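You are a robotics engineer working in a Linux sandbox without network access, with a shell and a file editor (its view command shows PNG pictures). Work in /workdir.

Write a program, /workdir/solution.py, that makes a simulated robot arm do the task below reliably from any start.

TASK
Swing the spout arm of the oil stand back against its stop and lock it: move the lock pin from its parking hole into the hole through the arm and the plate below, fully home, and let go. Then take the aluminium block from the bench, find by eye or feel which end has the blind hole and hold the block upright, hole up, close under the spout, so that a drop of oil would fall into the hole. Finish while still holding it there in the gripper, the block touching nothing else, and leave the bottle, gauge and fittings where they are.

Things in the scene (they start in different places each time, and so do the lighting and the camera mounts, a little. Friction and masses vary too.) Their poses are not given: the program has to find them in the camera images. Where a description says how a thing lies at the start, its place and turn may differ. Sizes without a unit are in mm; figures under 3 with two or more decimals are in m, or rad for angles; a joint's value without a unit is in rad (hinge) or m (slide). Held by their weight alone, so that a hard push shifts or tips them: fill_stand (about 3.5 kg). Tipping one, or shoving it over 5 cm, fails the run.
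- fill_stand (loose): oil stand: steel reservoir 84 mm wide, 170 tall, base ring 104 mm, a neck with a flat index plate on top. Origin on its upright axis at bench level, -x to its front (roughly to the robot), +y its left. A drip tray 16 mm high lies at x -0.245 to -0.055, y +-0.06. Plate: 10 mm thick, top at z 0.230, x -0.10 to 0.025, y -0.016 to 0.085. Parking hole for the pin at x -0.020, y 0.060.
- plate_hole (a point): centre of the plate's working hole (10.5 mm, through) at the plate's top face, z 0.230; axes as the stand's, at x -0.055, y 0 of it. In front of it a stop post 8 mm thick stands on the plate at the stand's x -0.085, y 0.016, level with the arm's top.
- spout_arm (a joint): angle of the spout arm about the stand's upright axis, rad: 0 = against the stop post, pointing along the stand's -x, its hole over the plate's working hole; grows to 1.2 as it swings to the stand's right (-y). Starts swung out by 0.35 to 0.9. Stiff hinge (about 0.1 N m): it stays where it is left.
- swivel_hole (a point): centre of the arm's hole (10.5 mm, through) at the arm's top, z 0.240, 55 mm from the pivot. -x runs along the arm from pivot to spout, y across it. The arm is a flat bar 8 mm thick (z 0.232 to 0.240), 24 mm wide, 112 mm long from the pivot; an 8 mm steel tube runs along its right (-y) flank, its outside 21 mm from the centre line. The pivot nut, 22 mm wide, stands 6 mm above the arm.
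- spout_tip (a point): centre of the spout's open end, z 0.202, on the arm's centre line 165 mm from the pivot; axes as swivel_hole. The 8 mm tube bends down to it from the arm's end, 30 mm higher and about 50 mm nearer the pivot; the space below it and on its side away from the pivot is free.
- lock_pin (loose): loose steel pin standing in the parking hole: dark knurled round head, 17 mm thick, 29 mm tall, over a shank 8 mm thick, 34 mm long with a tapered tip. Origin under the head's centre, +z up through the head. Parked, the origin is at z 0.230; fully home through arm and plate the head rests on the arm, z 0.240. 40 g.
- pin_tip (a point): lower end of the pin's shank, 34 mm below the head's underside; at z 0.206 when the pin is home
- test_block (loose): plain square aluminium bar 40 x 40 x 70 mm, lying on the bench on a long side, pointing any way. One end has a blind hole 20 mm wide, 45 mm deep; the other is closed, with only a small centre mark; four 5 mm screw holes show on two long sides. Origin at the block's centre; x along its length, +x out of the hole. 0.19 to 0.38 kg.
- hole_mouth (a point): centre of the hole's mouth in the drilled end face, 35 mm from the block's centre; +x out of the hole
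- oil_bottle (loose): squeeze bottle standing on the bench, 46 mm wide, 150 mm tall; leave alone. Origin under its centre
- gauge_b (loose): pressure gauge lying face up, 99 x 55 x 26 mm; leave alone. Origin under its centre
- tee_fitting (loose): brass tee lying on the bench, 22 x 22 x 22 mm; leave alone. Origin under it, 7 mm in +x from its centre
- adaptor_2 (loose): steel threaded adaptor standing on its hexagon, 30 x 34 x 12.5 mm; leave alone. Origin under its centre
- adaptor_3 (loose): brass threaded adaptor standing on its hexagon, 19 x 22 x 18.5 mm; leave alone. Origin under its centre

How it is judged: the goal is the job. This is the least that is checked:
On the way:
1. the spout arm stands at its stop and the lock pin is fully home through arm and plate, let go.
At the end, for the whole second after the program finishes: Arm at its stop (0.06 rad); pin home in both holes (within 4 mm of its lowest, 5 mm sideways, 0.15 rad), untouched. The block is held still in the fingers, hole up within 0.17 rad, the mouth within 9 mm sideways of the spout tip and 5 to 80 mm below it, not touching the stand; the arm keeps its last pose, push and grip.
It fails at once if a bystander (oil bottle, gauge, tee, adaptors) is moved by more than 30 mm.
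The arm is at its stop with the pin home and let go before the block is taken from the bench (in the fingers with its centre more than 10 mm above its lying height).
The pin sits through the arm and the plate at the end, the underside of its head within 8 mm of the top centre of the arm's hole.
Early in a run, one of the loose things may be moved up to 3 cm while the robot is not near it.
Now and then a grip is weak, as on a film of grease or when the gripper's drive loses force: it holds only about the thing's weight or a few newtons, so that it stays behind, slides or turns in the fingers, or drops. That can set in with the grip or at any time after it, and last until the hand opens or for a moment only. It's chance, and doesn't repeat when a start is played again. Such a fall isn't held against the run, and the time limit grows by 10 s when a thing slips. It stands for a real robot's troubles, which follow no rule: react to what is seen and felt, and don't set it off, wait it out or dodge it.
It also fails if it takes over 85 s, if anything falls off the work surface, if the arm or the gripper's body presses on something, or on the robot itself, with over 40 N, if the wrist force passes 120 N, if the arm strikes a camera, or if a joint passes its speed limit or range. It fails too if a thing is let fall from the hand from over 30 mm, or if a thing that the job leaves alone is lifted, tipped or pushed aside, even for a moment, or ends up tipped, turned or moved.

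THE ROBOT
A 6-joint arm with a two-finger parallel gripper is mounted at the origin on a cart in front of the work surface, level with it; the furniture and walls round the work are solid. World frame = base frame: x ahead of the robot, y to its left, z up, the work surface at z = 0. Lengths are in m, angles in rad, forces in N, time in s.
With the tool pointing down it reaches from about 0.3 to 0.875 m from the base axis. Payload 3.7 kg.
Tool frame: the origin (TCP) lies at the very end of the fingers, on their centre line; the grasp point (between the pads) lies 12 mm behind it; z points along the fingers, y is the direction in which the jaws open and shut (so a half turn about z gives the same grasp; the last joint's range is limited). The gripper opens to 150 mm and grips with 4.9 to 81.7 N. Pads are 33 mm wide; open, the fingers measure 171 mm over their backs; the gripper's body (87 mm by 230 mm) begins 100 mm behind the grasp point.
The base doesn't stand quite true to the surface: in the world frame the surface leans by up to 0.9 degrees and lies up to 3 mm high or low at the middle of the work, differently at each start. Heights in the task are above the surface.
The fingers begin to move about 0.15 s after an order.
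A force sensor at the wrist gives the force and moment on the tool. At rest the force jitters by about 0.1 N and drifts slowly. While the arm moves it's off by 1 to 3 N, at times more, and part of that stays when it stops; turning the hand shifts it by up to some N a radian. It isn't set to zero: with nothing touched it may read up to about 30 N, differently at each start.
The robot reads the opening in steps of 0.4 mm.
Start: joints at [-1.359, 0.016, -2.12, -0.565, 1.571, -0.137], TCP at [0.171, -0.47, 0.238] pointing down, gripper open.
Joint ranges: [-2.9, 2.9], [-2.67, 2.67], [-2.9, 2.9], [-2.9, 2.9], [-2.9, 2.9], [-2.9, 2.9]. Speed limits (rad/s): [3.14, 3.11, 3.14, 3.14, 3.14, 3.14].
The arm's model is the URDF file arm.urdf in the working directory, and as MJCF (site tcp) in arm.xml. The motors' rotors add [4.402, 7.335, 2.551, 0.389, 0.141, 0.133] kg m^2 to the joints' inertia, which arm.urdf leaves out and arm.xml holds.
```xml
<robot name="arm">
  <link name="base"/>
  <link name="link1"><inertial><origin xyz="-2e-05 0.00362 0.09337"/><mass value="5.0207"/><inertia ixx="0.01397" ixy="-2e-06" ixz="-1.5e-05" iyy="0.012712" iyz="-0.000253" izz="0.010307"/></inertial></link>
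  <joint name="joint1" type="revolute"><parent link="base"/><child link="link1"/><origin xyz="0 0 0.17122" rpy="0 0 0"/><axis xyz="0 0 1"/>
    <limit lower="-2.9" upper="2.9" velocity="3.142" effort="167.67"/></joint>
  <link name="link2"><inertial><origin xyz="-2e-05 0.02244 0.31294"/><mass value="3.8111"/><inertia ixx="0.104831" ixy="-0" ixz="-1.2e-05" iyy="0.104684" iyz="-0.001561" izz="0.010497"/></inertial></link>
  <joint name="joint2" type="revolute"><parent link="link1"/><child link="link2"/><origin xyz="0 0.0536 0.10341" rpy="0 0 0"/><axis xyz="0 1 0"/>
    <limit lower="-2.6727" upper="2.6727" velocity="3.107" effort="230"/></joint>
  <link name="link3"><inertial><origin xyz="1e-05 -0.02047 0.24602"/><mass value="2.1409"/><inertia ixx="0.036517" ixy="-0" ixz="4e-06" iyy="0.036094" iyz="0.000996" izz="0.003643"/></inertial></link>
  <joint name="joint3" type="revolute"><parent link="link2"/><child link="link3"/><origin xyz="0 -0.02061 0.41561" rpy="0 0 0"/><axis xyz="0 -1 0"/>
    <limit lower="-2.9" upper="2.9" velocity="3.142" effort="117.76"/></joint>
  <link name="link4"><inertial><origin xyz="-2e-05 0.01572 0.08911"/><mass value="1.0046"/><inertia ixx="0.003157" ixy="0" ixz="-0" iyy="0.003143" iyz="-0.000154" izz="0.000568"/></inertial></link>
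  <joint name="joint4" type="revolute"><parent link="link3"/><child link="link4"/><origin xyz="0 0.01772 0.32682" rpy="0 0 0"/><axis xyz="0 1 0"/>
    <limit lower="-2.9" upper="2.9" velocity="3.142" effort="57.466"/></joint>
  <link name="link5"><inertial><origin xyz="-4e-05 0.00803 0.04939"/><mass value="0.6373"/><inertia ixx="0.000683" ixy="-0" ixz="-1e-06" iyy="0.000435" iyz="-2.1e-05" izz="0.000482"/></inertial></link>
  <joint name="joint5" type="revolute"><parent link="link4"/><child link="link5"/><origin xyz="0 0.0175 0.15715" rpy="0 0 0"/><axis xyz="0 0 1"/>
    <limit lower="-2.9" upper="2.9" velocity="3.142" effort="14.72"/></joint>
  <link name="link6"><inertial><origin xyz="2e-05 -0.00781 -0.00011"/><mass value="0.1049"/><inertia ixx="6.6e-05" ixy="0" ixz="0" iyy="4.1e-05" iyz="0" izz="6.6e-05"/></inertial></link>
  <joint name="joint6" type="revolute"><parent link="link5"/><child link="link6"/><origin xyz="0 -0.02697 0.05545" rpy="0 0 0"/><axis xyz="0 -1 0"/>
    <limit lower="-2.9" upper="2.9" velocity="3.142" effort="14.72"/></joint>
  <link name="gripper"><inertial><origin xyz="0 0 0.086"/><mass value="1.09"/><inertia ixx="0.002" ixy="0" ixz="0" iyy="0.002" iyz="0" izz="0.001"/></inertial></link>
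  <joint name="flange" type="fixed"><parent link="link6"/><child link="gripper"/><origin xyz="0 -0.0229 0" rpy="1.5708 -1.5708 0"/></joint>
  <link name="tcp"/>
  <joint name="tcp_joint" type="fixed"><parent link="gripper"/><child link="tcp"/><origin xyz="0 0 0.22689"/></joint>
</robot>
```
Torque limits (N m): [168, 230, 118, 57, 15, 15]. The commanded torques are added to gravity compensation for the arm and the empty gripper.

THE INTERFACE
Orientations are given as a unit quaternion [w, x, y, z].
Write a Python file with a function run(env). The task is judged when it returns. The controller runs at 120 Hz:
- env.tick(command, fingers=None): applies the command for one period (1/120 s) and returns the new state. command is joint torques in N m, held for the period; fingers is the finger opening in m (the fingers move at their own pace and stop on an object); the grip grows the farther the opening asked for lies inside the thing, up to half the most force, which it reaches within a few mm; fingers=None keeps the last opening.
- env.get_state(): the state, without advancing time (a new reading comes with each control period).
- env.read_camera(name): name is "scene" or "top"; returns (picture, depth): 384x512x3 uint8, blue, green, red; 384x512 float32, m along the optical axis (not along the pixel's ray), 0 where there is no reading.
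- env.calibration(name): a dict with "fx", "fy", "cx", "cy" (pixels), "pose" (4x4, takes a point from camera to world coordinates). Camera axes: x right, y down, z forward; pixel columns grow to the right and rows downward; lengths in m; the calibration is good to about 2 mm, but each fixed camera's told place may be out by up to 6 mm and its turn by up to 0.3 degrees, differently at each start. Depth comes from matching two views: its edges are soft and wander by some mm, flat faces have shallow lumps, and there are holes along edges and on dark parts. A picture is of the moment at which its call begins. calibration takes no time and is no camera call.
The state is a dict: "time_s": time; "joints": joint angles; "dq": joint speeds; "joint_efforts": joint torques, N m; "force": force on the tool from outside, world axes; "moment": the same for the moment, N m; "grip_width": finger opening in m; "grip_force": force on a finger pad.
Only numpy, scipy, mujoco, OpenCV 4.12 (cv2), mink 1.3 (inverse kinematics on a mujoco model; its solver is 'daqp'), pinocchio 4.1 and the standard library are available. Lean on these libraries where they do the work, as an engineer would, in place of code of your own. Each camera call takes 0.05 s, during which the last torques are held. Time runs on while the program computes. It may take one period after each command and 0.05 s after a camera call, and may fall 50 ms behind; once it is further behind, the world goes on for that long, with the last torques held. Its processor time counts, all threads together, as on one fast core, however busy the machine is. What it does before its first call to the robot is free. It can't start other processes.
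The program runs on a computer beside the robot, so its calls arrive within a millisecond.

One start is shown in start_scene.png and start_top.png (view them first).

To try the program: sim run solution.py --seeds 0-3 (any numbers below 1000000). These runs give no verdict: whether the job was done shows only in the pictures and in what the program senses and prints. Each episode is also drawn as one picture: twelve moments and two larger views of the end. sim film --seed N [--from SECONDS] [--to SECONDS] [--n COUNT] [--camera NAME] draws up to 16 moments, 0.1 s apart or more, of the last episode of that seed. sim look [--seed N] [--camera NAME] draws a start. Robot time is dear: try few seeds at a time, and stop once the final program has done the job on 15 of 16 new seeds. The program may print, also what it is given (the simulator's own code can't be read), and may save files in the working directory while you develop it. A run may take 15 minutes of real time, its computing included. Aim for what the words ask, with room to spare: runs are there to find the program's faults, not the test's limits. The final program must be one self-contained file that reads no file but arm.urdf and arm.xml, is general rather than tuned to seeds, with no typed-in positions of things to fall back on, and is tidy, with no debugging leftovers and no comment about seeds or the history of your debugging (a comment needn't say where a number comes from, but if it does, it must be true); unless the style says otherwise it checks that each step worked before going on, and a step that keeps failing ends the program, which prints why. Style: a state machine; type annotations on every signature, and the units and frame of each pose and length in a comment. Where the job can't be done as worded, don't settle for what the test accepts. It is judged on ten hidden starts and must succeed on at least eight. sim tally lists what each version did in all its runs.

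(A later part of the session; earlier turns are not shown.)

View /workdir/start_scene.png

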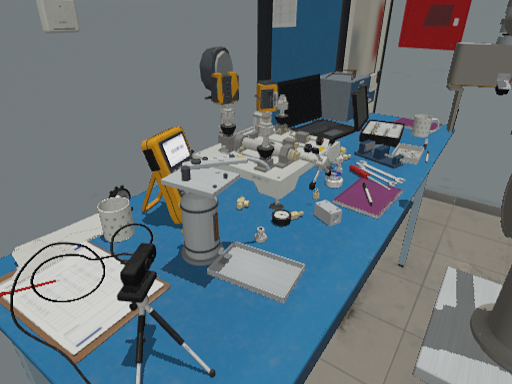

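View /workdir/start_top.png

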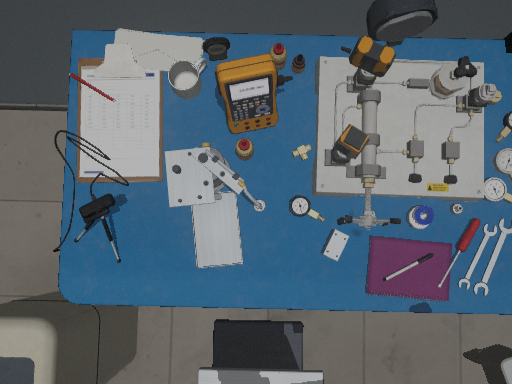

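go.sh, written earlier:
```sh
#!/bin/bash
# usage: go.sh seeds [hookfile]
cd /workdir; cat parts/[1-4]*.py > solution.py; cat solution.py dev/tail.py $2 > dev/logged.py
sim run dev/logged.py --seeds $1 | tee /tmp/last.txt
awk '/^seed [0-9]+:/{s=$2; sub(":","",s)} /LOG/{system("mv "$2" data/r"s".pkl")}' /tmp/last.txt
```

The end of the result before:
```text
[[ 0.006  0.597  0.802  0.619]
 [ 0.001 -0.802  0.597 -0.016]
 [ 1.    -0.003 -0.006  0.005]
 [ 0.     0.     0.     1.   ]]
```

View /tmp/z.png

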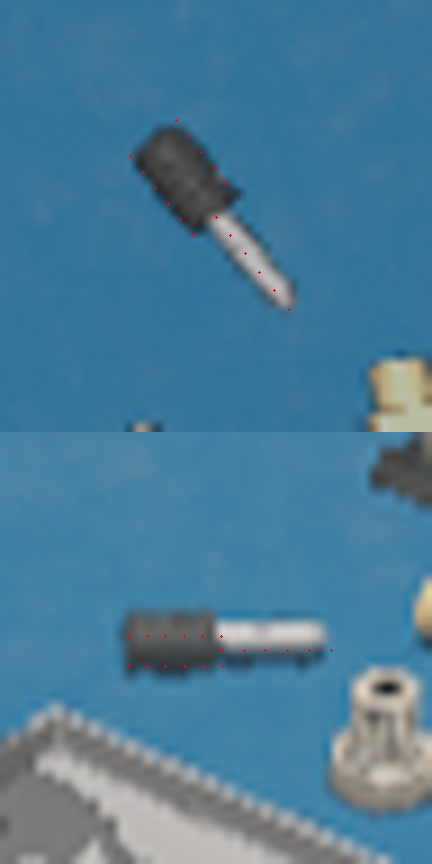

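```bash
cd /workdir; . dev/mkhook.sh; mkhook insert_pin 0.25 0.3 0.018; dev/go.sh 8,16,17,18 dev/hook.py | grep -v held; python dev/fp.py 8 16 17 18 >/dev/null
```

```text
seed 8: ran (27.49 s, 2.08 s of it while the program computed)
  peaks (forces smoothed over 0.04 s; joint_speed as a share of its limit): {'wrist_N': 3.74, 'joint_speed': 0.62}
  printed:
      0.0 s  CALIBRATE
      2.6 s  SURVEY
      3.3 s  SWING_ARM
      9.5 s  SURVEY
     11.5 s  PULL_PIN
     16.8 s  INSERT_PIN
       TEST: fingers forced open at 17.03
     21.3 s  SURVEY
     23.4 s  FETCH_PIN
             failed: there is no room to grasp the fallen pin
     23.6 s  SURVEY
     24.1 s  FETCH_PIN
             failed: there is no room to grasp the fallen pin
     24.3 s  SURVEY
     24.8 s  FETCH_PIN
             failed: there is no room to grasp the fallen pin
     24.9 s  SURVEY
     25.5 s  FETCH_PIN
             failed: there is no room to grasp the fallen pin
     25.6 s  SURVEY
    Giving up: FETCH_PIN keeps failing: there is no room to grasp the fallen pin.
    LOG data/run_58707.pkl
seed 16: ran (27.45 s, 2.05 s of it while the program computed)
  peaks (forces smoothed over 0.04 s; joint_speed as a share of its limit): {'wrist_N': 3.77, 'joint_speed': 0.62}
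  printed:
      0.0 s  CALIBRATE
      2.6 s  SURVEY
      3.3 s  SWING_ARM
     10.0 s  SURVEY
     11.9 s  PULL_PIN
     16.9 s  INSERT_PIN
       TEST: fingers forced open at 17.18
     21.4 s  SURVEY
     23.4 s  FETCH_PIN
             failed: there is no room to grasp the fallen pin
     23.6 s  SURVEY
     24.1 s  FETCH_PIN
             failed: there is no room to grasp the fallen pin
     24.2 s  SURVEY
     24.7 s  FETCH_PIN
             failed: there is no room to grasp the fallen pin
     24.9 s  SURVEY
     25.4 s  FETCH_PIN
             failed: there is no room to grasp the fallen pin
     25.6 s  SURVEY
    Giving up: FETCH_PIN keeps failing: there is no room to grasp the fallen pin.
    LOG data/run_1542.pkl
seed 17: ran (54.89 s, 1.39 s of it while the program computed)
  peaks (forces smoothed over 0.04 s; joint_speed as a share of its limit): {'wrist_N': 5.49, 'joint_speed': 0.66}
  printed:
      0.0 s  CALIBRATE
      2.6 s  SURVEY
      3.3 s  SWING_ARM
      9.9 s  SURVEY
     12.1 s  PULL_PIN
     17.4 s  INSERT_PIN
       TEST: fingers forced open at 17.67
     21.9 s  SURVEY
     24.1 s  FETCH_PIN
     30.6 s  CARRY_PIN
     37.2 s  INSERT_PIN
     40.6 s  SURVEY
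     43.0 s  PICK_BLOCK
     48.2 s  CARRY_BLOCK
     52.2 s  INSPECT_BLOCK
     52.5 s  PRESENT_BLOCK
             mouth 0.2 mm aside of the spout and 22 mm below it, leaning 0.00 rad
    LOG data/run_51030.pkl
seed 18: ran (56.29 s, 1.72 s of it while the program computed)
  peaks (forces smoothed over 0.04 s; joint_speed as a share of its limit): {'wrist_N': 5.84, 'joint_speed': 0.66}
  printed:
      0.0 s  CALIBRATE
      2.6 s  SURVEY
      3.4 s  SWING_ARM
     10.0 s  SURVEY
     12.3 s  PULL_PIN
     17.6 s  INSERT_PIN
       TEST: fingers forced open at 17.9
     22.1 s  SURVEY
     24.4 s  FETCH_PIN
     30.4 s  CARRY_PIN
     33.1 s  INSERT_PIN
     37.2 s  SURVEY
     39.6 s  PICK_BLOCK
     46.4 s  CARRY_BLOCK
     53.5 s  INSPECT_BLOCK
     53.8 s  PRESENT_BLOCK
             mouth 0.1 mm aside of the spout and 22 mm below it, leaning 0.00 rad
    LOG data/run_52787.pkl
seed 8 drawn, picture: /workdir/pics/film_33_8.png
seed 16 drawn, picture: /workdir/pics/film_33_16.png
seed 17 drawn, picture: /workdir/pics/film_33_17.png
seed 18 drawn, picture: /workdir/pics/film_33_18.png
4 run
```

View /tmp/z.png

```bash
cd /workdir; cat > /tmp/d.py <<'E'
import sys; sys.path.insert(0,'dev')
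from rp import *
for s in (8,16):
    j0=replay(s,1); j=replay(s,2); pin=find_fallen_pin(j.top,j0.top,j.bench); print(into(j.stand,pin[:3,3]),pin[:3,2],j.stand[:3,3]); j.map_obstacles(pin_box(pin)._replace(radius=0.006))
    for lean, roll in product((0.15,0.45), (0, np.pi)):
        tips = 0.001 + PAD_HALF_WIDTH * np.sin(lean) - HEAD_WIDTH / 2
        grip = shift((tips, 0, 0.021)) @ turn(-(np.pi / 2 + lean) * Y) @ turn(roll * Z); j.pin_in_hand=np.linalg.inv(grip); T=shift(.006*Z)@pin@grip; q=j.kinematics.reach(T)
        print(lean,roll,q,parts(j,q,.032,pin_box(j.pin_in_hand)) if q is not None else None,j.pin_posture())
E
python /tmp/d.py
```

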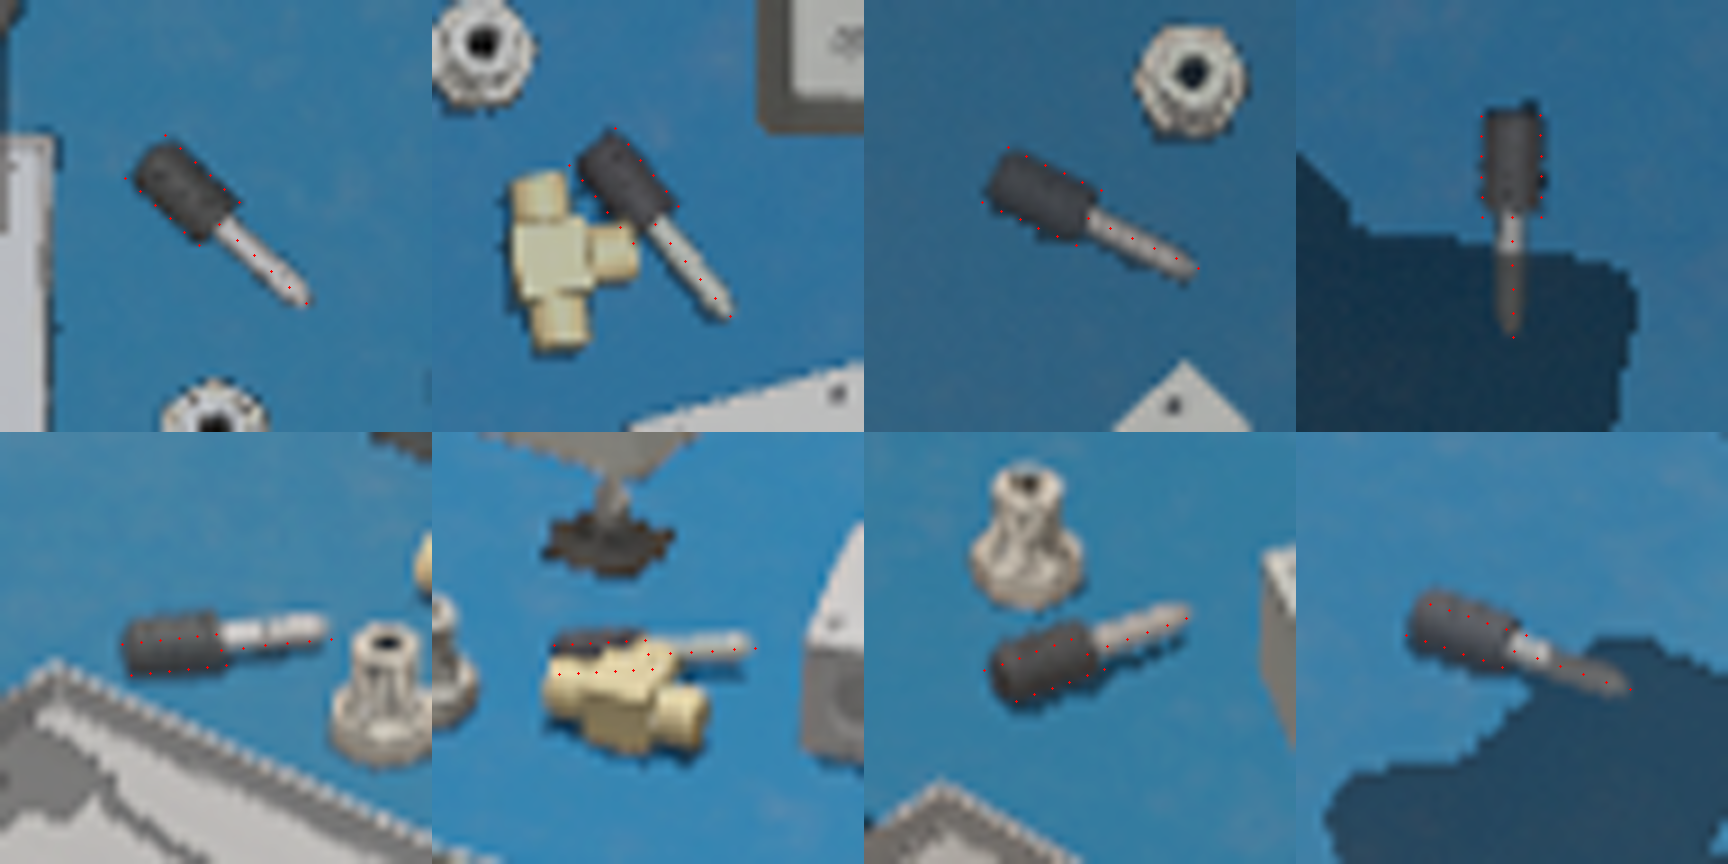

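```text
[-0.079 -0.108  0.006] [ 0.697  0.717 -0.006] [ 0.688  0.109 -0.001]
0.15 0 [-0.029  0.721 -1.902 -0.943  1.459 -0.823] (array([ 22.,  25.,  25., -10.,  24.,  25.,   9.,   2.,  17.,  16.]), np.float64(0.439)) [ 0.49   0.494 -1.916 -0.61   0.156  1.796]
0.15 3.141592653589793 [-0.029  0.721 -1.902 -0.943  1.459  2.318] (array([ 22.,  25.,  25., -10.,  24., -18.,   9.,  17.,   2.,  16.]), np.float64(0.439)) [ 0.49   0.499 -1.926 -0.646  0.156 -1.366]
0.45 0 [ 0.053  0.768 -1.633 -0.483  1.27  -0.695] (array([ -9.,  25.,  25., -28.,  -4.,  20., -34.,   1.,  12.,  16.]), np.float64(0.512)) [ 0.458  0.412 -1.848 -0.595  0.454  1.668]
0.45 3.141592653589793 [ 0.053  0.768 -1.633 -0.483  1.27   2.447] (array([ -9.,  25.,  25., -28.,  -4.,  -4., -34.,  12.,   1.,  16.]), np.float64(0.512)) [ 0.458  0.413 -1.862 -0.629  0.453 -1.495]
[-0.103 -0.188  0.006] [ 0.783  0.623 -0.009] [0.652 0.106 0.002]
0.15 0 [-0.192  0.684 -1.987 -1.002  1.446 -0.857] (array([ 25.,  25.,  25., -23.,   4.,  20.,  25.,  -5.,   9.,   7.]), np.float64(0.414)) [ 0.506  0.418 -2.028 -0.616  0.146  1.826]
0.15 3.141592653589793 [-0.192  0.684 -1.987 -1.002  1.446  2.284] (array([ 25.,  25.,  25., -23.,   4.,  25.,  25.,   9.,  -5.,   7.]), np.float64(0.414)) [ 0.506  0.423 -2.038 -0.651  0.145 -1.336]
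0.45 0 [-0.104  0.721 -1.734 -0.55   1.251 -0.72 ] (array([25., 25., 25., -3.,  9., 25., 25., -4., 10.,  7.]), np.float64(0.484)) [ 0.473  0.333 -1.952 -0.595  0.444  1.695]
0.45 3.141592653589793 [-0.104  0.721 -1.734 -0.55   1.251  2.422] (array([25., 25., 25., -3.,  9., 22., 25., 10., -4.,  7.]), np.float64(0.484)) [ 0.473  0.334 -1.966 -0.631  0.443 -1.468]
```

```bash
cd /workdir; PYTHONPATH=dev python - <<'E'
from ed import *
import re
s=open('parts/4_job.py').read(); s=re.sub(r'        print\("held".*\n','',s); open('parts/4_job.py','w').write(s)
sub(4,"product((0.15, 0.3, 0.0, 0.45)","product((0.15, 0.3, 0.0, 0.45, -0.13)")
sub(4,"PAD_HALF_WIDTH * np.sin(lean) - HEAD_WIDTH / 2  # m above the pin's axis","PAD_HALF_WIDTH * abs(np.sin(lean)) - HEAD_WIDTH / 2  # m, pin frame")
sub(4,"robot.way_to(taken_from), 0.06, 6.0","robot.way_to(taken_from), 0.06, 9.0")
sub(4,"grasp.tool), 0.06, 7.0)","grasp.tool), 0.06, 9.0)")
sub(4,"        if trouble := robot.grip_trouble(wary=True):","        robot.wait()\n        if trouble := robot.grip_trouble(wary=True):")
sub(4,'''            print("         the closed end is up")
''','''            if self.turned_over:
                raise StepFailed("neither end of the block shows the hole")
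            print("         the closed end is up")
            self.turned_over = True
''')
sub(4,"        self.go(self.picked.ready","        self.turned_over = False\n        self.go(self.picked.ready")
sub(4,"        self.failures: Counter","        self.turned_over = False  # whether the block has been turned end over end in this grasp\n        self.failures: Counter")
sub(4,"        for flipped in (False, True):\n            others","        for flipped, room in ((False, 0.007), (False, Planner.SNUG), (True, Planner.SNUG)):  # m\n            others")
sub(4,"grasps(bar, half, flipped)","grasps(bar, half, room, flipped)")
sub(3,'''half: Array, flipped: bool) -> Iterator[Grasp]:
        """Clear grasps, best first and one for each lean of the hand, on a box (world pose; half
        sizes in m) with the jaws along its y axis. `flipped` is as for Kinematics.seed."""''','''half: Array, least: float, flipped: bool) -> Iterator[Grasp]:
        """Grasps with over `least` (m) of clearance, best first and one for each lean of the hand,
        across the y axis of a box (world pose; half sizes in m). `flipped`: see Kinematics.seed."""''')
sub(3,"if room > self.SNUG:","if room > least:")
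sub(3,"                if ready is not None and self.clearance(ready, opening) > 3 * self.SNUG:","                if (ready is not None and np.abs([there, ready]).max() < 2.78\n                        and self.clearance(ready, opening) > 3 * self.SNUG):")
E
cat parts/[1-4]*.py > solution.py; awk 'length>100{print FILENAME": "FNR": "length}' solution.py; cat > /tmp/d.py <<'E'
import sys; sys.path.insert(0,'dev')
from rp import *
for s in (1,2,3,4,9,10,11,12,13,14,15,20):
    a,b,c=replay(s,0),replay(s,1),replay(s,2); o=into(c.bench,c.planner.obstacles.data)
    print(s,'arm %.3f'%b.arm_angle,'pin %.4f %.4f'%(pin_height(b.scene,b.stand@shift(PARK_HOLE)),pin_height(c.scene,c.stand@shift(WORK_HOLE))),pin_height(b.scene,b.stand@shift(WORK_HOLE)),'stand moved',(c.stand-a.stand)[:2,3]*1e3,'cap pts',(abs(o[:,2]-.15)<1e-4).sum())
E
python /tmp/d.py; sed -n '/^class State/,$p' solution.py
```

```text
solution.py: 446: 101
solution.py: 823: 101
solution.py: 868: 101
solution.py: 877: 101
solution.py: 1193: 101
solution.py: 1342: 101
1 arm 0.007 pin -0.0032 -0.0044 None stand moved [0.008 0.123] cap pts 37
2 arm -0.006 pin -0.0008 -0.0024 None stand moved [0.053 0.089] cap pts 35
3 arm 0.006 pin -0.0021 -0.0018 None stand moved [0.108 0.022] cap pts 45
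4 arm 0.003 pin -0.0033 0.0002 None stand moved [0.228 0.04 ] cap pts 39
9 arm 0.025 pin 0.0000 -0.0016 None stand moved [-0.044 -0.05 ] cap pts 48
10 arm 0.009 pin -0.0021 -0.0011 None stand moved [ 0.128 -0.031] cap pts 38
11 arm -0.000 pin -0.0025 -0.0020 None stand moved [ 0.107 -0.125] cap pts 33
12 arm 0.024 pin -0.0015 -0.0013 None stand moved [-0.006 -0.045] cap pts 43
13 arm 0.034 pin -0.0011 -0.0003 None stand moved [-0.021  0.191] cap pts 35
14 arm 0.037 pin -0.0014 -0.0038 None stand moved [-0.109  0.091] cap pts 38
15 arm 0.029 pin -0.0017 -0.0025 None stand moved [0.125 0.25 ] cap pts 41
20 arm 0.018 pin -0.0044 -0.0047 None stand moved [0.127 0.074] cap pts 27
class State(Enum):
    CALIBRATE = auto()
    SURVEY = auto()
    SWING_ARM = auto()
    PULL_PIN = auto()
    FETCH_PIN = auto()
    CARRY_PIN = auto()
    INSERT_PIN = auto()
    PICK_BLOCK = auto()
    CARRY_BLOCK = auto()
    INSPECT_BLOCK = auto()
    PRESENT_BLOCK = auto()
    LAY_BLOCK = auto()
    DONE = auto()


class Job:
    """One method for each state; each returns the next state or raises StepFailed."""

    LOOKOUT = pointing_down((0.31, 0.08, 0.30), -0.15)  # world: the hand in view, the work too
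    GAP = 0.022  # m from the spout's tip down to the hole's mouth
    SLIP = 0.006  # m: the least movement of the block in the fingers that counts as a slip
    PIN_OPENING = 0.032  # m between the fingers round the pin's head
    PIN_HOVER = SHANK_LENGTH + 0.013  # m from the arm up to the head of the carried pin
    TRIES = 4  # failures of one state that end the program

    def __init__(self, env: Any) -> None:
        self.kinematics = Kinematics()
        self.lookout = self.kinematics.reach(self.LOOKOUT)  # rad
        self.robot = Robot(env, self.kinematics)
        self.corrections = {"top": np.eye(4), "scene": np.eye(4)}  # told world to true world
        self.bench = self.stand = self.pin = np.eye(4)  # world
        self.arm_angle = 0.0  # rad
        self.pin_in_hand = np.eye(4)  # tool frame
        self.block = Box(np.eye(4), BLOCK_HALF)  # tool frame
        self.turned_over = False  # whether the block has been turned end over end in this grasp
        self.failures: Counter[State] = Counter()
        self.before_pull: View | None = None  # the top view with the pin still parked
        self.picked: Grasp  # where the block was last taken from
        self.top: View
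        self.scene: View
        self.planner: Planner

    def run(self) -> None:
        """Step through the states until the job is done or a step keeps failing."""
        state, why = State.CALIBRATE, "its result did not last"
        entries: Counter[State] = Counter()
        while state is not State.DONE:
            entries[state] += 1
            if self.failures[state] >= self.TRIES or (
                    state is not State.SURVEY and entries[state] > self.TRIES + 2):
                print(f"Giving up: {state.name} keeps failing: {why}.")
                return
            print(f"{self.robot.state['time_s']:5.1f} s  {state.name}")
            try:
                state = getattr(self, state.name.lower())()
            except StepFailed as failure:
                why = str(failure)
                print(f"         failed: {why}")
                self.failures[state] += 1
                state = self.after_failure(state)
        print(f"{self.robot.state['time_s']:5.1f} s  Done: arm locked, block held under the spout.")

    def after_failure(self, state: State) -> State:
        """Where to go on from, by what is in the hand."""
        if state is State.CALIBRATE or self.robot.grips(HEAD_WIDTH):
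            return state
        return State.LAY_BLOCK if self.robot.grips(grip_width(self.block)) else State.SURVEY

    def view(self, camera: str, frames: int = 3) -> View:
        """A camera's view, with its pose corrected."""
        view = self.robot.view(camera, frames)
        view.pose = self.corrections[camera] @ view.pose
        return view

    def look(self) -> None:
        """Find the bench, the stand and its arm, and line the scene camera up on the stand."""
        self.top, self.scene = self.view("top"), self.robot.view("scene", 2)
        self.bench = find_bench(self.top)
        self.stand = find_stand(self.top, self.bench)
        self.robot.wait(3 * PERIOD)
        self.arm_angle = find_arm_angle(self.top, self.stand)
        self.corrections["scene"] = shift(scene_offset(self.scene, self.stand))
        self.scene.pose = self.corrections["scene"] @ self.scene.pose
        self.map_obstacles()

    def map_obstacles(self, target: Box | None = None) -> None:
        """Make a planner from the last look, leaving out a thing to be grasped (world)."""
        stand = apply(self.stand, stand_points(self.arm_angle))
        points = find_obstacles(self.top, self.scene, self.bench, stand, self.robot.tool(), target)
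        self.planner = Planner(self.robot, self.bench, points)

    def go(self, joints: Array | None, opening: float, planner: Planner | None = None) -> None:
        """Take the empty hand to these joint angles (rad), opening it to `opening` (m)."""
        if joints is None:
            raise StepFailed("the place is out of reach")
        self.robot.opening = opening
        widest = max(opening, self.robot.state["grip_width"])
        for leg in (planner or self.planner).route(self.robot.joints, joints, widest):
            self.robot.travel(leg)
        self.robot.set_opening(opening)
        self.robot.tare()

    def lift(self, grasp: Grasp, width: float) -> None:
        """Go in, grip a thing `width` (m) wide and come out with it. If the grip is felt to be
        weak, put the thing back and grip it anew; if all fails, come out empty."""
        robot, ready = self.robot, self.kinematics.tool(grasp.ready)
        try:
            robot.slide_to(grasp.tool, 0.09)
            for tries_left in (2, 1, 0):
                robot.grasp(width)
                taken_from = self.kinematics.tool(robot.joints)  # world
                try:
                    if robot.slide((ready - grasp.tool)[:3, 3], 0.1, 12.0, yielding=True, wary=True):
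                        raise StepFailed("the load is stuck")
                    return
                except StepFailed as failure:
                    if not robot.grips(width):
                        raise
                    robot.slide(robot.way_to(taken_from), 0.06, 9.0, yielding=True)
                    if not tries_left or np.linalg.norm(robot.way_to(taken_from)) > 0.002:
                        raise
                    print(f"         {failure}: gripping again")
                    robot.set_opening(grasp.opening)
        except StepFailed:
            robot.set_opening(grasp.opening)
            robot.slide(robot.way_to(ready), 0.15, 40.0)
            raise

    def carry(self, joints: Array, load: Box, wary: bool) -> None:
        """Take a load (tool frame) to these joint angles (rad); a weak grip fails if `wary`."""
        for leg in self.planner.route(self.robot.joints, joints, grip_width(load), load):
            self.robot.travel(leg, loaded=True, wary=wary)

    def withdraw(self) -> None:
        """Raise the hand clear of the stand's top."""
        self.robot.slide(0.048 * Z, 0.2, 30.0)

    def under_spout(self) -> Pose:
        """World pose, z up, at which the hole's mouth is wanted."""
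        return shift(apply(self.stand @ turn(self.arm_angle * Z), SPOUT_TIP) - self.GAP * Z)

    def calibrate(self) -> State:
        """Correct the top camera's told pose by where it sees the hand."""
        self.look()
        self.go(self.lookout, 0.0)
        top, tool = self.robot.view("top", 3), self.robot.tool()
        self.corrections["top"] = tool @ np.linalg.inv(find_hand(top, tool))
        return State.SURVEY

    def survey(self) -> State:
        """Stand back, see how far the job has got, and choose the next step."""
        if np.abs(self.robot.joints - self.lookout).max() > 0.01:
            self.go(self.lookout, self.robot.opening)
        self.look()
        parked, home = self.stand @ shift(PARK_HOLE), self.stand @ shift(WORK_HOLE)
        if (height := pin_height(self.scene, home)) is not None:
            self.pin, self.arm_angle = home @ shift(height * Z), 0.0
            return State.PULL_PIN if height > 0.004 else State.PICK_BLOCK
        if self.arm_angle > AT_STOP:
            return State.SWING_ARM
        if pin_height(self.scene, parked) is None:
            return State.FETCH_PIN
        self.pin, self.before_pull = parked, self.top
        return State.PULL_PIN

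    def swing_arm(self) -> State:
        """Push the arm round by its tube with the closed fingers until the stop is felt."""
        def pushing(angle: float) -> Pose:
            """World pose of the tool when it touches the arm at `angle` (rad)."""
            corner = apply(turn(angle * Z), (-0.074, TUBE_FLANK, PLATE_TOP - 0.003))
            return self.stand @ pointing_down(corner + (FINGER_THICKNESS, -PAD_HALF_WIDTH, 0),
                                              -np.pi / 2)

        def sweep(start: float, end: float, seconds: float, limit: float) -> bool:
            """Push between two angles (rad); returns whether `limit` (N) was met."""
            def arc(progress: float) -> Pose:
                return pushing(start + progress * (end - start))

            return self.robot.trace(arc, seconds, limit)

        behind, nearly = self.arm_angle + 0.16, 0.05  # rad
        self.go(self.kinematics.reach(pushing(behind) @ shift(-0.05 * Z)), 0.0)
        try:
            self.robot.slide_to(pushing(behind), 0.09)
            self.robot.tare()
            if not (sweep(behind, nearly, 0.6 + 1.8 * behind, 5.5)
                    or sweep(nearly, -0.06, 1.8, 3.8)):
                raise StepFailed("the stop was not felt")
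            self.robot.slide(-0.005 * self.stand[:3, 1], 0.04, 30.0)
        finally:
            self.withdraw()
        return State.SURVEY

    def pull_pin(self) -> State:
        """Grip the standing pin by its head and draw it out of its hole."""
        grip = self.pin @ pointing_down(0.007 * Z, -np.pi / 2)  # world
        self.pin_in_hand = np.linalg.inv(grip) @ self.pin
        rise = ARM_TOP + self.PIN_HOVER - into(self.stand, self.pin[:3, 3])[2]  # m
        ready = self.kinematics.reach(grip @ shift(-max(rise, 0.04) * Z))
        self.go(ready, self.PIN_OPENING)
        self.lift(Grasp(grip, self.PIN_OPENING, ready), HEAD_WIDTH)
        return State.INSERT_PIN

    def fetch_pin(self) -> State:
        """Pick up a fallen pin by its head, after feeling for the surface that it lies on."""
        if self.before_pull is None:
            raise StepFailed("the pin is not seen in its parking hole")
        robot, pin = self.robot, find_fallen_pin(self.top, self.before_pull, self.bench)
        self.map_obstacles(pin_box(pin)._replace(radius=0.006))
        for lean, roll in product((0.15, 0.3, 0.0, 0.45, -0.13), (0, np.pi)):
            tips = 0.001 + PAD_HALF_WIDTH * abs(np.sin(lean)) - HEAD_WIDTH / 2  # m, pin frame
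            grip = shift((tips, 0, 0.021)) @ turn(-(np.pi / 2 + lean) * Y) @ turn(roll * Z)
            self.pin_in_hand = np.linalg.inv(grip)
            grasp = self.planner.approach(shift(0.006 * Z) @ pin @ grip, self.PIN_OPENING,
                                          pin_box(self.pin_in_hand), flipped=False)
            if grasp and self.pin_posture() is not None:
                break
        else:
            raise StepFailed("there is no room to grasp the fallen pin")
        self.go(grasp.ready, grasp.opening)
        if not robot.slide(robot.way_to(grasp.tool), 0.09, 7.0):
            robot.slide(-0.014 * Z, 0.015, 3.0)
        self.lift(grasp._replace(tool=shift(0.001 * Z) @ robot.tool()), HEAD_WIDTH)
        return State.CARRY_PIN

    def pin_posture(self) -> Array | None:
        """Joint angles (rad) that hold the pin upright over the arm's hole, free to go down."""
        point, axis = self.pin_in_hand[:3, 3], self.pin_in_hand[:3, 2]
        hover = self.stand @ shift(WORK_HOLE + self.PIN_HOVER * Z)
        for joints in self.planner.uprights(point, axis, hover):
            seated = shift(-self.PIN_HOVER * Z) @ self.kinematics.tool(joints)
            nimble = 0.12 < abs(joints[4]) < 2.7 and abs(joints[5]) < 2.7
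            if (nimble and self.planner.hand_clearance(seated, self.PIN_OPENING) > 0.002
                    and self.planner.clearance(joints, HEAD_WIDTH) > Planner.ROOM):
                return joints
        return None

    def carry_pin(self) -> State:
        """Turn the picked-up pin upright and bring it over the arm's hole."""
        self.carry(self.pin_posture(), pin_box(self.pin_in_hand), wary=False)
        return State.INSERT_PIN

    def insert_pin(self) -> State:
        """Feel the pin down through arm and plate until its head rests, and let go."""
        robot, up = self.robot, self.stand[:3, 2]

        def proud() -> float:
            """How far (m) the head is above the arm, if the pin has not slid in the fingers."""
            return into(self.stand, apply(robot.tool(), self.pin_in_hand[:3, 3]))[2] - ARM_TOP

        def captive() -> bool:
            """Whether a hole keeps the pin from moving along the arm."""
            robot.slide(0.001 * up, 0.02, 30.0)
            start = self.kinematics.tool(robot.joints)
            robot.tare()
            stopped = robot.slide(-0.004 * self.stand[:3, 0], 0.012, 2.0)
            robot.slide(robot.way_to(start), 0.03, 30.0)
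            return stopped

        for miss in (np.zeros(3), *0.003 * compass(6)):
            hover = apply(self.stand, WORK_HOLE + miss + self.PIN_HOVER * Z)
            robot.slide_to(shift(hover - robot.tool()[:3, :3] @ self.pin_in_hand[:3, 3]), 0.15, 10.0)
            robot.tare()
            met = (robot.slide(-(self.PIN_HOVER - SHANK_LENGTH / 2) * up, 0.035, 5.0, yielding=True)
                   or robot.slide(-(proud() + 0.002) * up, 0.035, 5.0, yielding=True))
            if (met and proud() < 0.003) or not robot.grips(HEAD_WIDTH) or captive():
                robot.set_opening(self.PIN_OPENING)
                self.withdraw()
                return State.SURVEY
            robot.slide((self.PIN_HOVER - proud()) * up, 0.06, 20.0, yielding=True)
        raise StepFailed("the pin does not enter the holes")

    def pick_block(self) -> State:
        """Take the block from the bench; if the grip is poor, put it back."""
        block = point_to_hole(self.scene, find_block(self.top, self.scene, self.bench))
        round_block = self.planner
        self.map_obstacles(Box(shift(0.004 * Z) @ block, BLOCK_HALF, 0.006))
        self.picked, following = self.choose_grasp(block)
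        self.turned_over = False
        self.go(self.picked.ready, self.picked.opening, round_block)
        self.lift(self.picked, grip_width(self.block))
        return following

    def choose_grasp(self, block: Pose) -> tuple[Grasp, State]:
        """A grasp on the block (world pose) in which it can be held under the spout or, failing
        that, laid down in a better place; and the state that follows from it."""
        place = self.under_spout()
        sides = [pose for pose in (block, block @ turn(np.pi / 2 * X)) if abs(pose[2, 1]) < 0.6]
        bars = [(pose, pose, BLOCK_HALF) for pose in sides]
        if len(sides) == 1:  # lying, so it can be taken by its ends as well
            bars.append((sides[0], sides[0] @ turn(np.pi / 2 * Z), BLOCK_HALF[[1, 0, 2]]))
        for flipped, room in ((False, 0.007), (False, Planner.SNUG), (True, Planner.SNUG)):  # m
            others = []
            for pose, bar, half in bars:
                for grasp in self.planner.grasps(bar, half, room, flipped):
                    self.block = Box(np.linalg.inv(grasp.tool) @ pose, BLOCK_HALF)
                    if self.planner.hold(self.block, place, grasp.ready) is not None:
                        return grasp, State.CARRY_BLOCK
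                    others.append((grasp, self.block))
            for grasp, self.block in others:
                if self.planner.lay_downs(self.block, self.stand, grasp.ready):
                    return grasp, State.LAY_BLOCK
        raise StepFailed("there is no room to grasp the block")

    def carry_block(self) -> State:
        """Turn the block upright and bring it beside the spout."""
        joints = self.planner.hold(self.block, self.under_spout(), self.robot.joints)
        if joints is None:
            raise StepFailed("the block cannot be held upright in this grasp")
        self.carry(joints + BESIDE_SPOUT, self.block, wary=True)
        return State.INSPECT_BLOCK

    def measure_block(self, identify: bool) -> bool:
        """See how the upright block sits in the fingers. If asked to `identify` its upper end,
        returns False when that is the closed one."""
        top, scene, tool = self.view("top"), self.view("scene", 2), self.robot.tool()
        pose, complete = find_held_block([top, scene], tool, self.block.pose, self.stand)
        if identify and pose[:3, 0] @ tool[2, :3] > 0.97 and bore_depth(top, tool @ pose) < 0.015:
            self.block = Box(pose @ turn(np.pi * Y), BLOCK_HALF)
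            return False
        pose = pose @ shift(mouth_offset(top, tool @ pose) * Z)
        if not complete and slip_between(self.block.pose, pose) > self.SLIP:
            raise StepFailed("the block has shifted in the fingers")
        self.block = Box(pose, BLOCK_HALF)
        return True

    def inspect_block(self) -> State:
        """Look into the block's upper end; have it carried anew if it is the wrong way up or
        has moved in the fingers."""
        before = self.block.pose
        if not self.measure_block(identify=True):
            if self.turned_over:
                raise StepFailed("neither end of the block shows the hole")
            print("         the closed end is up")
            self.turned_over = True
            return State.CARRY_BLOCK
        if slip_between(before, self.block.pose) < self.SLIP:
            return State.PRESENT_BLOCK
        if box_distance(into(self.block.pose, GRASP_POINT), BLOCK_HALF) > 0:
            raise StepFailed("the block has slid nearly out of the fingers")
        print("         the block has moved in the fingers")
        return State.CARRY_BLOCK

    def present_block(self) -> State:
        """Move the mouth under the spout and see that it is there, upright and not slipping."""
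        robot, place, pose = self.robot, self.under_spout(), self.block.pose
        joints = self.kinematics.upright(apply(pose, MOUTH), pose[:3, 0], place,
                                         robot.joints - BESIDE_SPOUT)
        if joints is None or self.planner.clearance(
                joints, grip_width(self.block), self.block) < 2 * Planner.SNUG:
            raise StepFailed("there is no room under the spout in this grasp")
        robot.travel(joint_path(robot.joints, joints), loaded=True, wary=True)
        self.measure_block(identify=False)
        block = robot.tool() @ self.block.pose
        miss = into(place, apply(block, MOUTH))
        aside, lean = np.hypot(miss[0], miss[1]), np.arccos(min(1.0, block[2, 0]))
        print(f"         mouth {1000 * aside:.1f} mm aside of the spout and "
              f"{1000 * (self.GAP - miss[2]):.0f} mm below it, leaning {lean:.2f} rad")
        robot.wait()
        if trouble := robot.grip_trouble(wary=True):
            raise StepFailed(trouble)
        if slip_between(pose, self.block.pose) > self.SLIP or aside > 0.005 or lean > 0.1:
            raise StepFailed("the block is slipping in the fingers")
        return State.DONE

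    def lay_block(self) -> State:
        """Lay the block on a free patch of bench, to be grasped afresh."""
        robot = self.robot
        ways = self.planner.lay_downs(self.block, self.stand, robot.joints) + [self.picked]
        grasp = ways[self.failures[State.LAY_BLOCK] % len(ways)]
        self.carry(grasp.ready, self.block, wary=False)
        robot.tare()
        if not robot.slide(robot.way_to(grasp.tool), 0.06, 9.0):
            robot.slide(-0.012 * Z, 0.025, 7.0)
        robot.set_opening(grasp.opening)
        robot.slide(robot.way_to(self.kinematics.tool(grasp.ready)), 0.15, 40.0)
        return State.SURVEY


def run(env: Any) -> None:
    """Entry point."""
    cv2.setNumThreads(1)
    Job(env).run()
```

```bash
cd /workdir; cat > dev/arm.py <<'E'
import sys; sys.path.insert(0,'dev')
from rp import *
O=[]
def ortho(j):
    rows=[]
    for z,xs in ((.24,np.arange(.02,-.12,-.0003)),(.204,np.arange(-.13,-.18,-.0003))):
        ys=np.arange(.03,-.04,-.0003); P=apply(j.stand,lattice(xs,ys,z)).reshape(len(xs),len(ys),3)
        rows.append(np.dstack([j.top.sample(c,P) for c in (j.top.blue,j.top.green,j.top.red)]).astype('u1'))
    im=np.vstack(rows); im[::4,100]=(0,0,255); return im
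for s in map(int,sys.argv[1:]):
    b,c=replay(s,1),replay(s,2); L=pickle.load(open(f'data/r{s}.pkl','rb'))['log']; L=L[(L[:,0]>5)&(L[:,0]<11)]
    P=into(b.stand,np.array([b.kinematics.tool(q)[:3,3] for q in L[:,1:7]])); k=np.where(P[:,2]<.229)[0]; i=k[P[k,1].argmax()]; F=L[:,13:16]@b.stand[:3,:3]
    print(s,'finger face y %.1f'%((P[i,1]+.0165)*1e3),'Fy',F[i-100:i+4:8,1].round(1),'y',((P[i-100:i+4:8,1]+.0165)*1e3).round(1))
    O.append(np.vstack([ortho(b),ortho(c)]))
cv2.imwrite('/tmp/z.png',np.hstack(O))
E
python dev/arm.py 2 3 11 9 12 13 14 15
```

View /tmp/z.png

```text
2 finger face y -20.0 Fy [-1.9 -1.9 -1.9 -1.9 -2.  -2.1 -1.9 -2.2 -4.4 -2.3 -2.7 -2.3 -3.3] y [-24.9 -24.7 -24.5 -24.3 -24.  -23.7 -23.3 -22.9 -22.4 -21.9 -21.3 -20.7 -20.2]
3 finger face y -19.0 Fy [-1.8 -1.8 -2.1 -1.9 -1.9 -1.6 -2.  -1.8 -3.3 -2.2 -2.4 -2.4 -3.6] y [-24.4 -24.1 -23.9 -23.5 -23.2 -22.7 -22.2 -21.7 -21.2 -20.6 -20.1 -19.5 -19.1]
11 finger face y -18.9 Fy [-2.1 -2.2 -2.1 -2.2 -2.3 -2.  -2.1 -2.1 -2.  -2.6 -1.5 -2.3 -3.6] y [-24.3 -24.1 -23.8 -23.5 -23.1 -22.6 -22.1 -21.6 -21.1 -20.5 -20.  -19.4 -19. ]
9 finger face y -22.1 Fy [-1.6 -1.9 -1.8 -1.8 -1.8 -1.7 -1.7 -1.9 -1.9 -1.9 -2.  -2.3 -2.3] y [-24.9 -24.9 -24.9 -24.9 -24.8 -24.7 -24.4 -24.2 -23.9 -23.6 -23.2 -22.7 -22.3]
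12 finger face y -22.7 Fy [-1.9 -1.5 -1.6 -1.7 -1.7 -1.7 -1.8 -1.8 -1.8 -1.6 -1.8 -2.  -2.2] y [-25.1 -24.8 -24.7 -24.7 -24.7 -24.7 -24.6 -24.4 -24.2 -24.  -23.7 -23.3 -22.9]
13 finger face y -21.7 Fy [-1.9 -2.  -2.1 -2.2 -2.2 -2.2 -2.3 -2.2 -2.6 -2.3 -2.5 -2.6 -2.6] y [-24.8 -24.8 -24.8 -24.7 -24.6 -24.4 -24.2 -23.9 -23.6 -23.3 -22.9 -22.4 -21.9]
14 finger face y -22.4 Fy [-1.3 -1.8 -1.6 -1.6 -1.7 -1.8 -1.7 -1.8 -1.6 -1.6 -2.  -1.7 -2.1] y [-25.  -24.9 -24.9 -24.9 -24.9 -24.8 -24.6 -24.4 -24.1 -23.8 -23.5 -23.  -22.6]
15 finger face y -21.7 Fy [-1.7 -1.7 -1.8 -1.8 -1.9 -1.9 -2.  -1.7 -1.7 -2.2 -2.1 -2.3 -2.1] y [-24.9 -24.9 -24.9 -24.9 -24.8 -24.6 -24.3 -24.1 -23.8 -23.4 -22.9 -22.5 -21.9]
```

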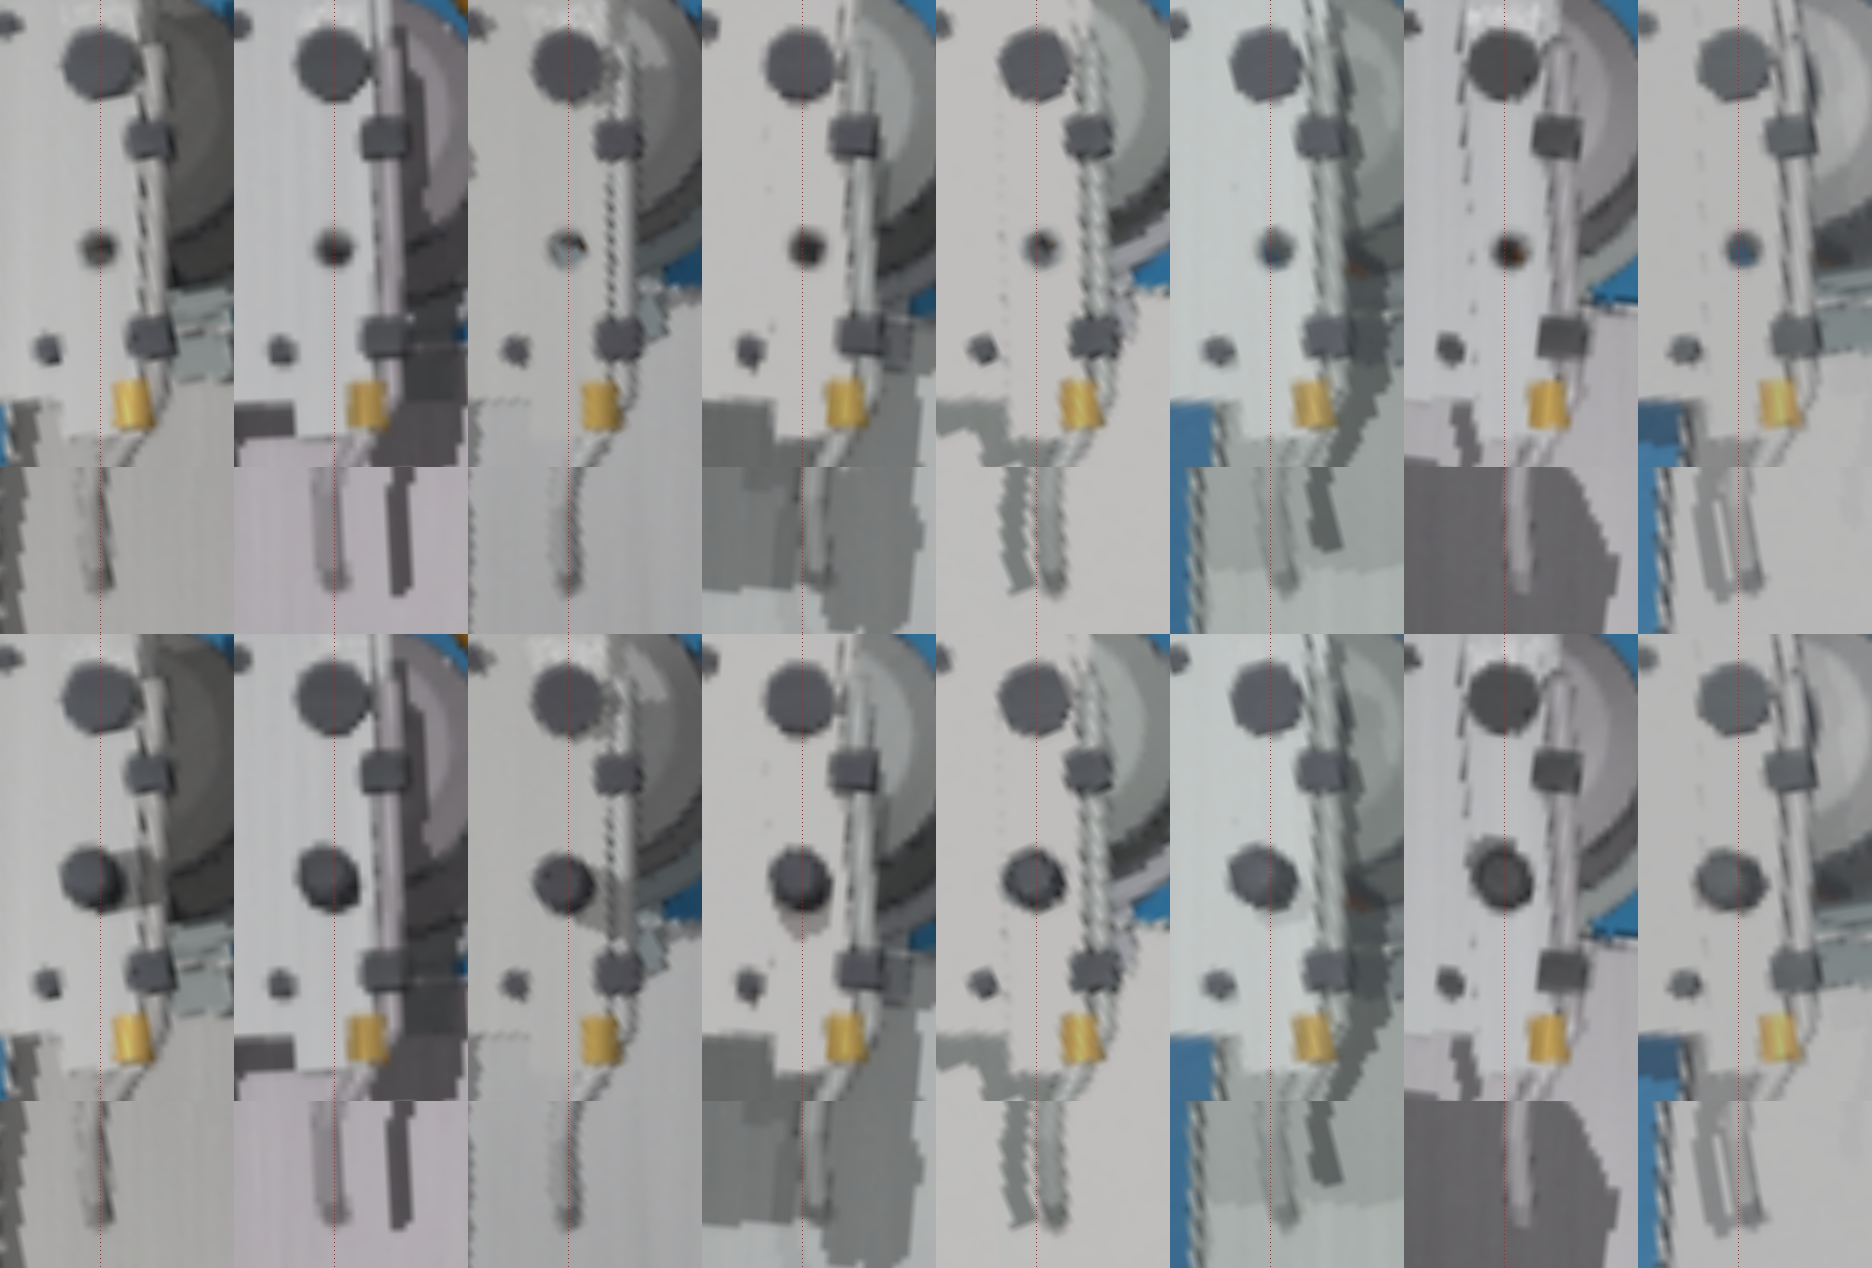

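```bash
cd /workdir; cp solution.py /tmp/oldsol.py; PYTHONPATH=dev python - <<'E'
from ed import *
sub(2,'''roughly from its outer end's height, finely from its hole."""''','''roughly from its outer end's height, finely from the clamp
    and the brass fitting on its tube. `stand` is a world pose."""''')
span(2,"    pairs = astride(dark_disc(WORK_HOLE","    return float(trials","""    pairs = astride(np.vstack([dark_oblong(*TUBE_CLAMP), dark_oblong(*TUBE_FITTING)]), 0.0015)
    trials = np.median(angles) + np.arange(-0.22, 0.12, 0.002)
    values = top.sample(top.blue, np.stack([apply(stand @ turn(a * Z), pairs) for a in trials]))
""")
sub(2,"def astride(",'''def dark_oblong(centre: ArrayLike, half: ArrayLike) -> Array:
    """Edge samples, as straight_edge gives them, round a level dark rectangle (m)."""
    return np.vstack([
        straight_edge(centre + (out - 0.7 * along) * half, centre + (out + 0.7 * along) * half,
                      -out, 12) for out, along in ((X, Y), (-X, Y), (Y, X), (-Y, X))])


def astride(''')
span(2,"    edges = np.vstack([straight_edge(half * (out","    pose, _ = match_edges(top, np.clip","    edges = dark_oblong(np.zeros(3), half)\n")
sub(1,"AT_STOP = 0.04 ","TUBE_CLAMP = (-0.0815, -0.0148, 0.242), (0.006, 0.007, 0)  # m, arm frame: centre, half sizes\nTUBE_FITTING = (-0.1015, -0.0099, 0.240), (0.007, 0.0056, 0)  # likewise\nAT_STOP = 0.02 ")
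span(4,"        def sweep(","    def pull_pin",'''        def arc(progress: float) -> Pose:
            """World pose of the tool on the way from behind the arm to just short of the stop."""
            return pushing(behind + progress * (0.04 - behind))

        robot, left = self.robot, self.stand[:3, 1]
        behind = self.arm_angle + 0.16  # rad
        self.go(self.kinematics.reach(arc(0) @ shift(-0.05 * Z)), 0.0)
        try:
            robot.slide_to(arc(0), 0.09)
            robot.tare()
            if robot.trace(arc, 0.6 + 1.8 * behind, 5.5):
                raise StepFailed("the arm jams short of its stop")
            # A catch in the contact gives way to the next push; the stop does not.
            remaining = 0.009  # m
            while robot.slide(remaining * left, 0.01, 4.0):
                before, remaining = remaining, 0.009 + robot.way_to(arc(1)) @ left
                if before - remaining < 0.0004:
                    return State.SURVEY
            raise StepFailed("the stop was not felt")
        finally:
            robot.slide(-0.005 * left, 0.04, 30.0)
            self.withdraw()

''')
sub(4,'''            self.pin, self.arm_angle = home @ shift(height * Z), 0.0
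            return State.PULL_PIN if height > 0.004 else State.PICK_BLOCK
        if self.arm_angle > AT_STOP:
            return State.SWING_ARM
''','''            self.pin = home @ shift(height * Z)
            return State.PULL_PIN if height > 0.003 else State.PICK_BLOCK
''')
sub(4,"        parked, home = self.stand","        if self.arm_angle > AT_STOP:\n            return State.SWING_ARM\n        parked, home = self.stand")
sub(4,"                    if robot.slide((ready - grasp.tool)[:3, 3], 0.1, 12.0, yielding=True, wary=True):","                    if robot.slide(way_out, 0.1, 12.0, yielding=True, wary=True):")
sub(4,"        try:\n            robot.slide_to(grasp.tool, 0.09)","        way_out = ready[:3, 3] - grasp.tool[:3, 3]  # m, world\n        try:\n            robot.slide_to(grasp.tool, 0.09)")
sub(4,"self.PIN_HOVER * Z)\n            robot.slide_to(shift(hover - robot.tool()[:3, :3] @ self.pin_in_hand[:3, 3]), 0.15, 10.0)","self.PIN_HOVER * Z)  # m, world\n            hover -= robot.tool()[:3, :3] @ self.pin_in_hand[:3, 3]\n            robot.slide_to(shift(hover), 0.15, 10.0)")
E
cat parts/[1-4]*.py > solution.py; cat > /tmp/d.py <<'E'
import sys; sys.path.insert(0,'dev')
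from rp import *
import oldsol
for s in (1,2,3,4,8,9,10,11,12,13,14,15,16,17,18,20):
    J=[replay(s,k) for k in range(3)]; print(s,np.array([j.arm_angle for j in J]),np.array([j.arm_angle-oldsol.find_arm_angle(j.top,j.stand) for j in J[:2]]))
E
python /tmp/d.py; python dev/fp.py 8 16 17 18 | grep '^\[\['; awk 'length>100{print FNR": "$0}' solution.py
```

```text
1 [0.496 0.003 0.003] [-0.002 -0.004]
2 [0.502 0.002 0.003] [0.006 0.008]
3 [ 0.759 -0.004 -0.005] [-0.004 -0.01 ]
4 [0.608 0.003 0.007] [-0.004  0.   ]
8 [ 0.413  0.001 -0.002] [ 0.    -0.006]
9 [0.364 0.031 0.03 ] [-0.008  0.006]
10 [ 0.433 -0.001 -0.001] [ 0.   -0.01]
11 [0.87  0.004 0.001] [0.002 0.004]
12 [0.781 0.032 0.035] [-0.006  0.008]
13 [0.846 0.026 0.027] [-0.002 -0.008]
14 [0.604 0.031 0.029] [ 0.004 -0.006]
15 [0.602 0.027 0.026] [-0.002 -0.002]
16 [ 0.7   -0.002 -0.002] [-0.006 -0.006]
17 [ 0.638 -0.002  0.   ] [-0.008 -0.004]
18 [ 0.608 -0.001 -0.001] [ 0.    -0.002]
20 [ 0.777 -0.002 -0.004] [-0.018 -0.02 ]
[[ 0.007  0.695  0.719  0.604]
[[ 0.003  0.597  0.802  0.574]
[[-0.002  0.9    0.436  0.534]
[[-0.011  0.032  0.999  0.411]
455:         return fit_block(points[np.hypot(local[:, 1], local[:, 2]) > 1.3 * BORE_RADIUS], guess, free)
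832: HAND_EXTREMES = np.vstack([(0, 0, -0.32), lattice(0, (-0.09, 0.09), (-0.2, -0.15))])  # m, tool frame
877:             lowest = min(lowest, box_distance(into(pose, self.obstacles.data[near]), box.half).min())
886:         for box, sink in [(box, 0.0) for box in HAND_PARTS] + [(box, 0.012) for box in (*low, load)]:
```

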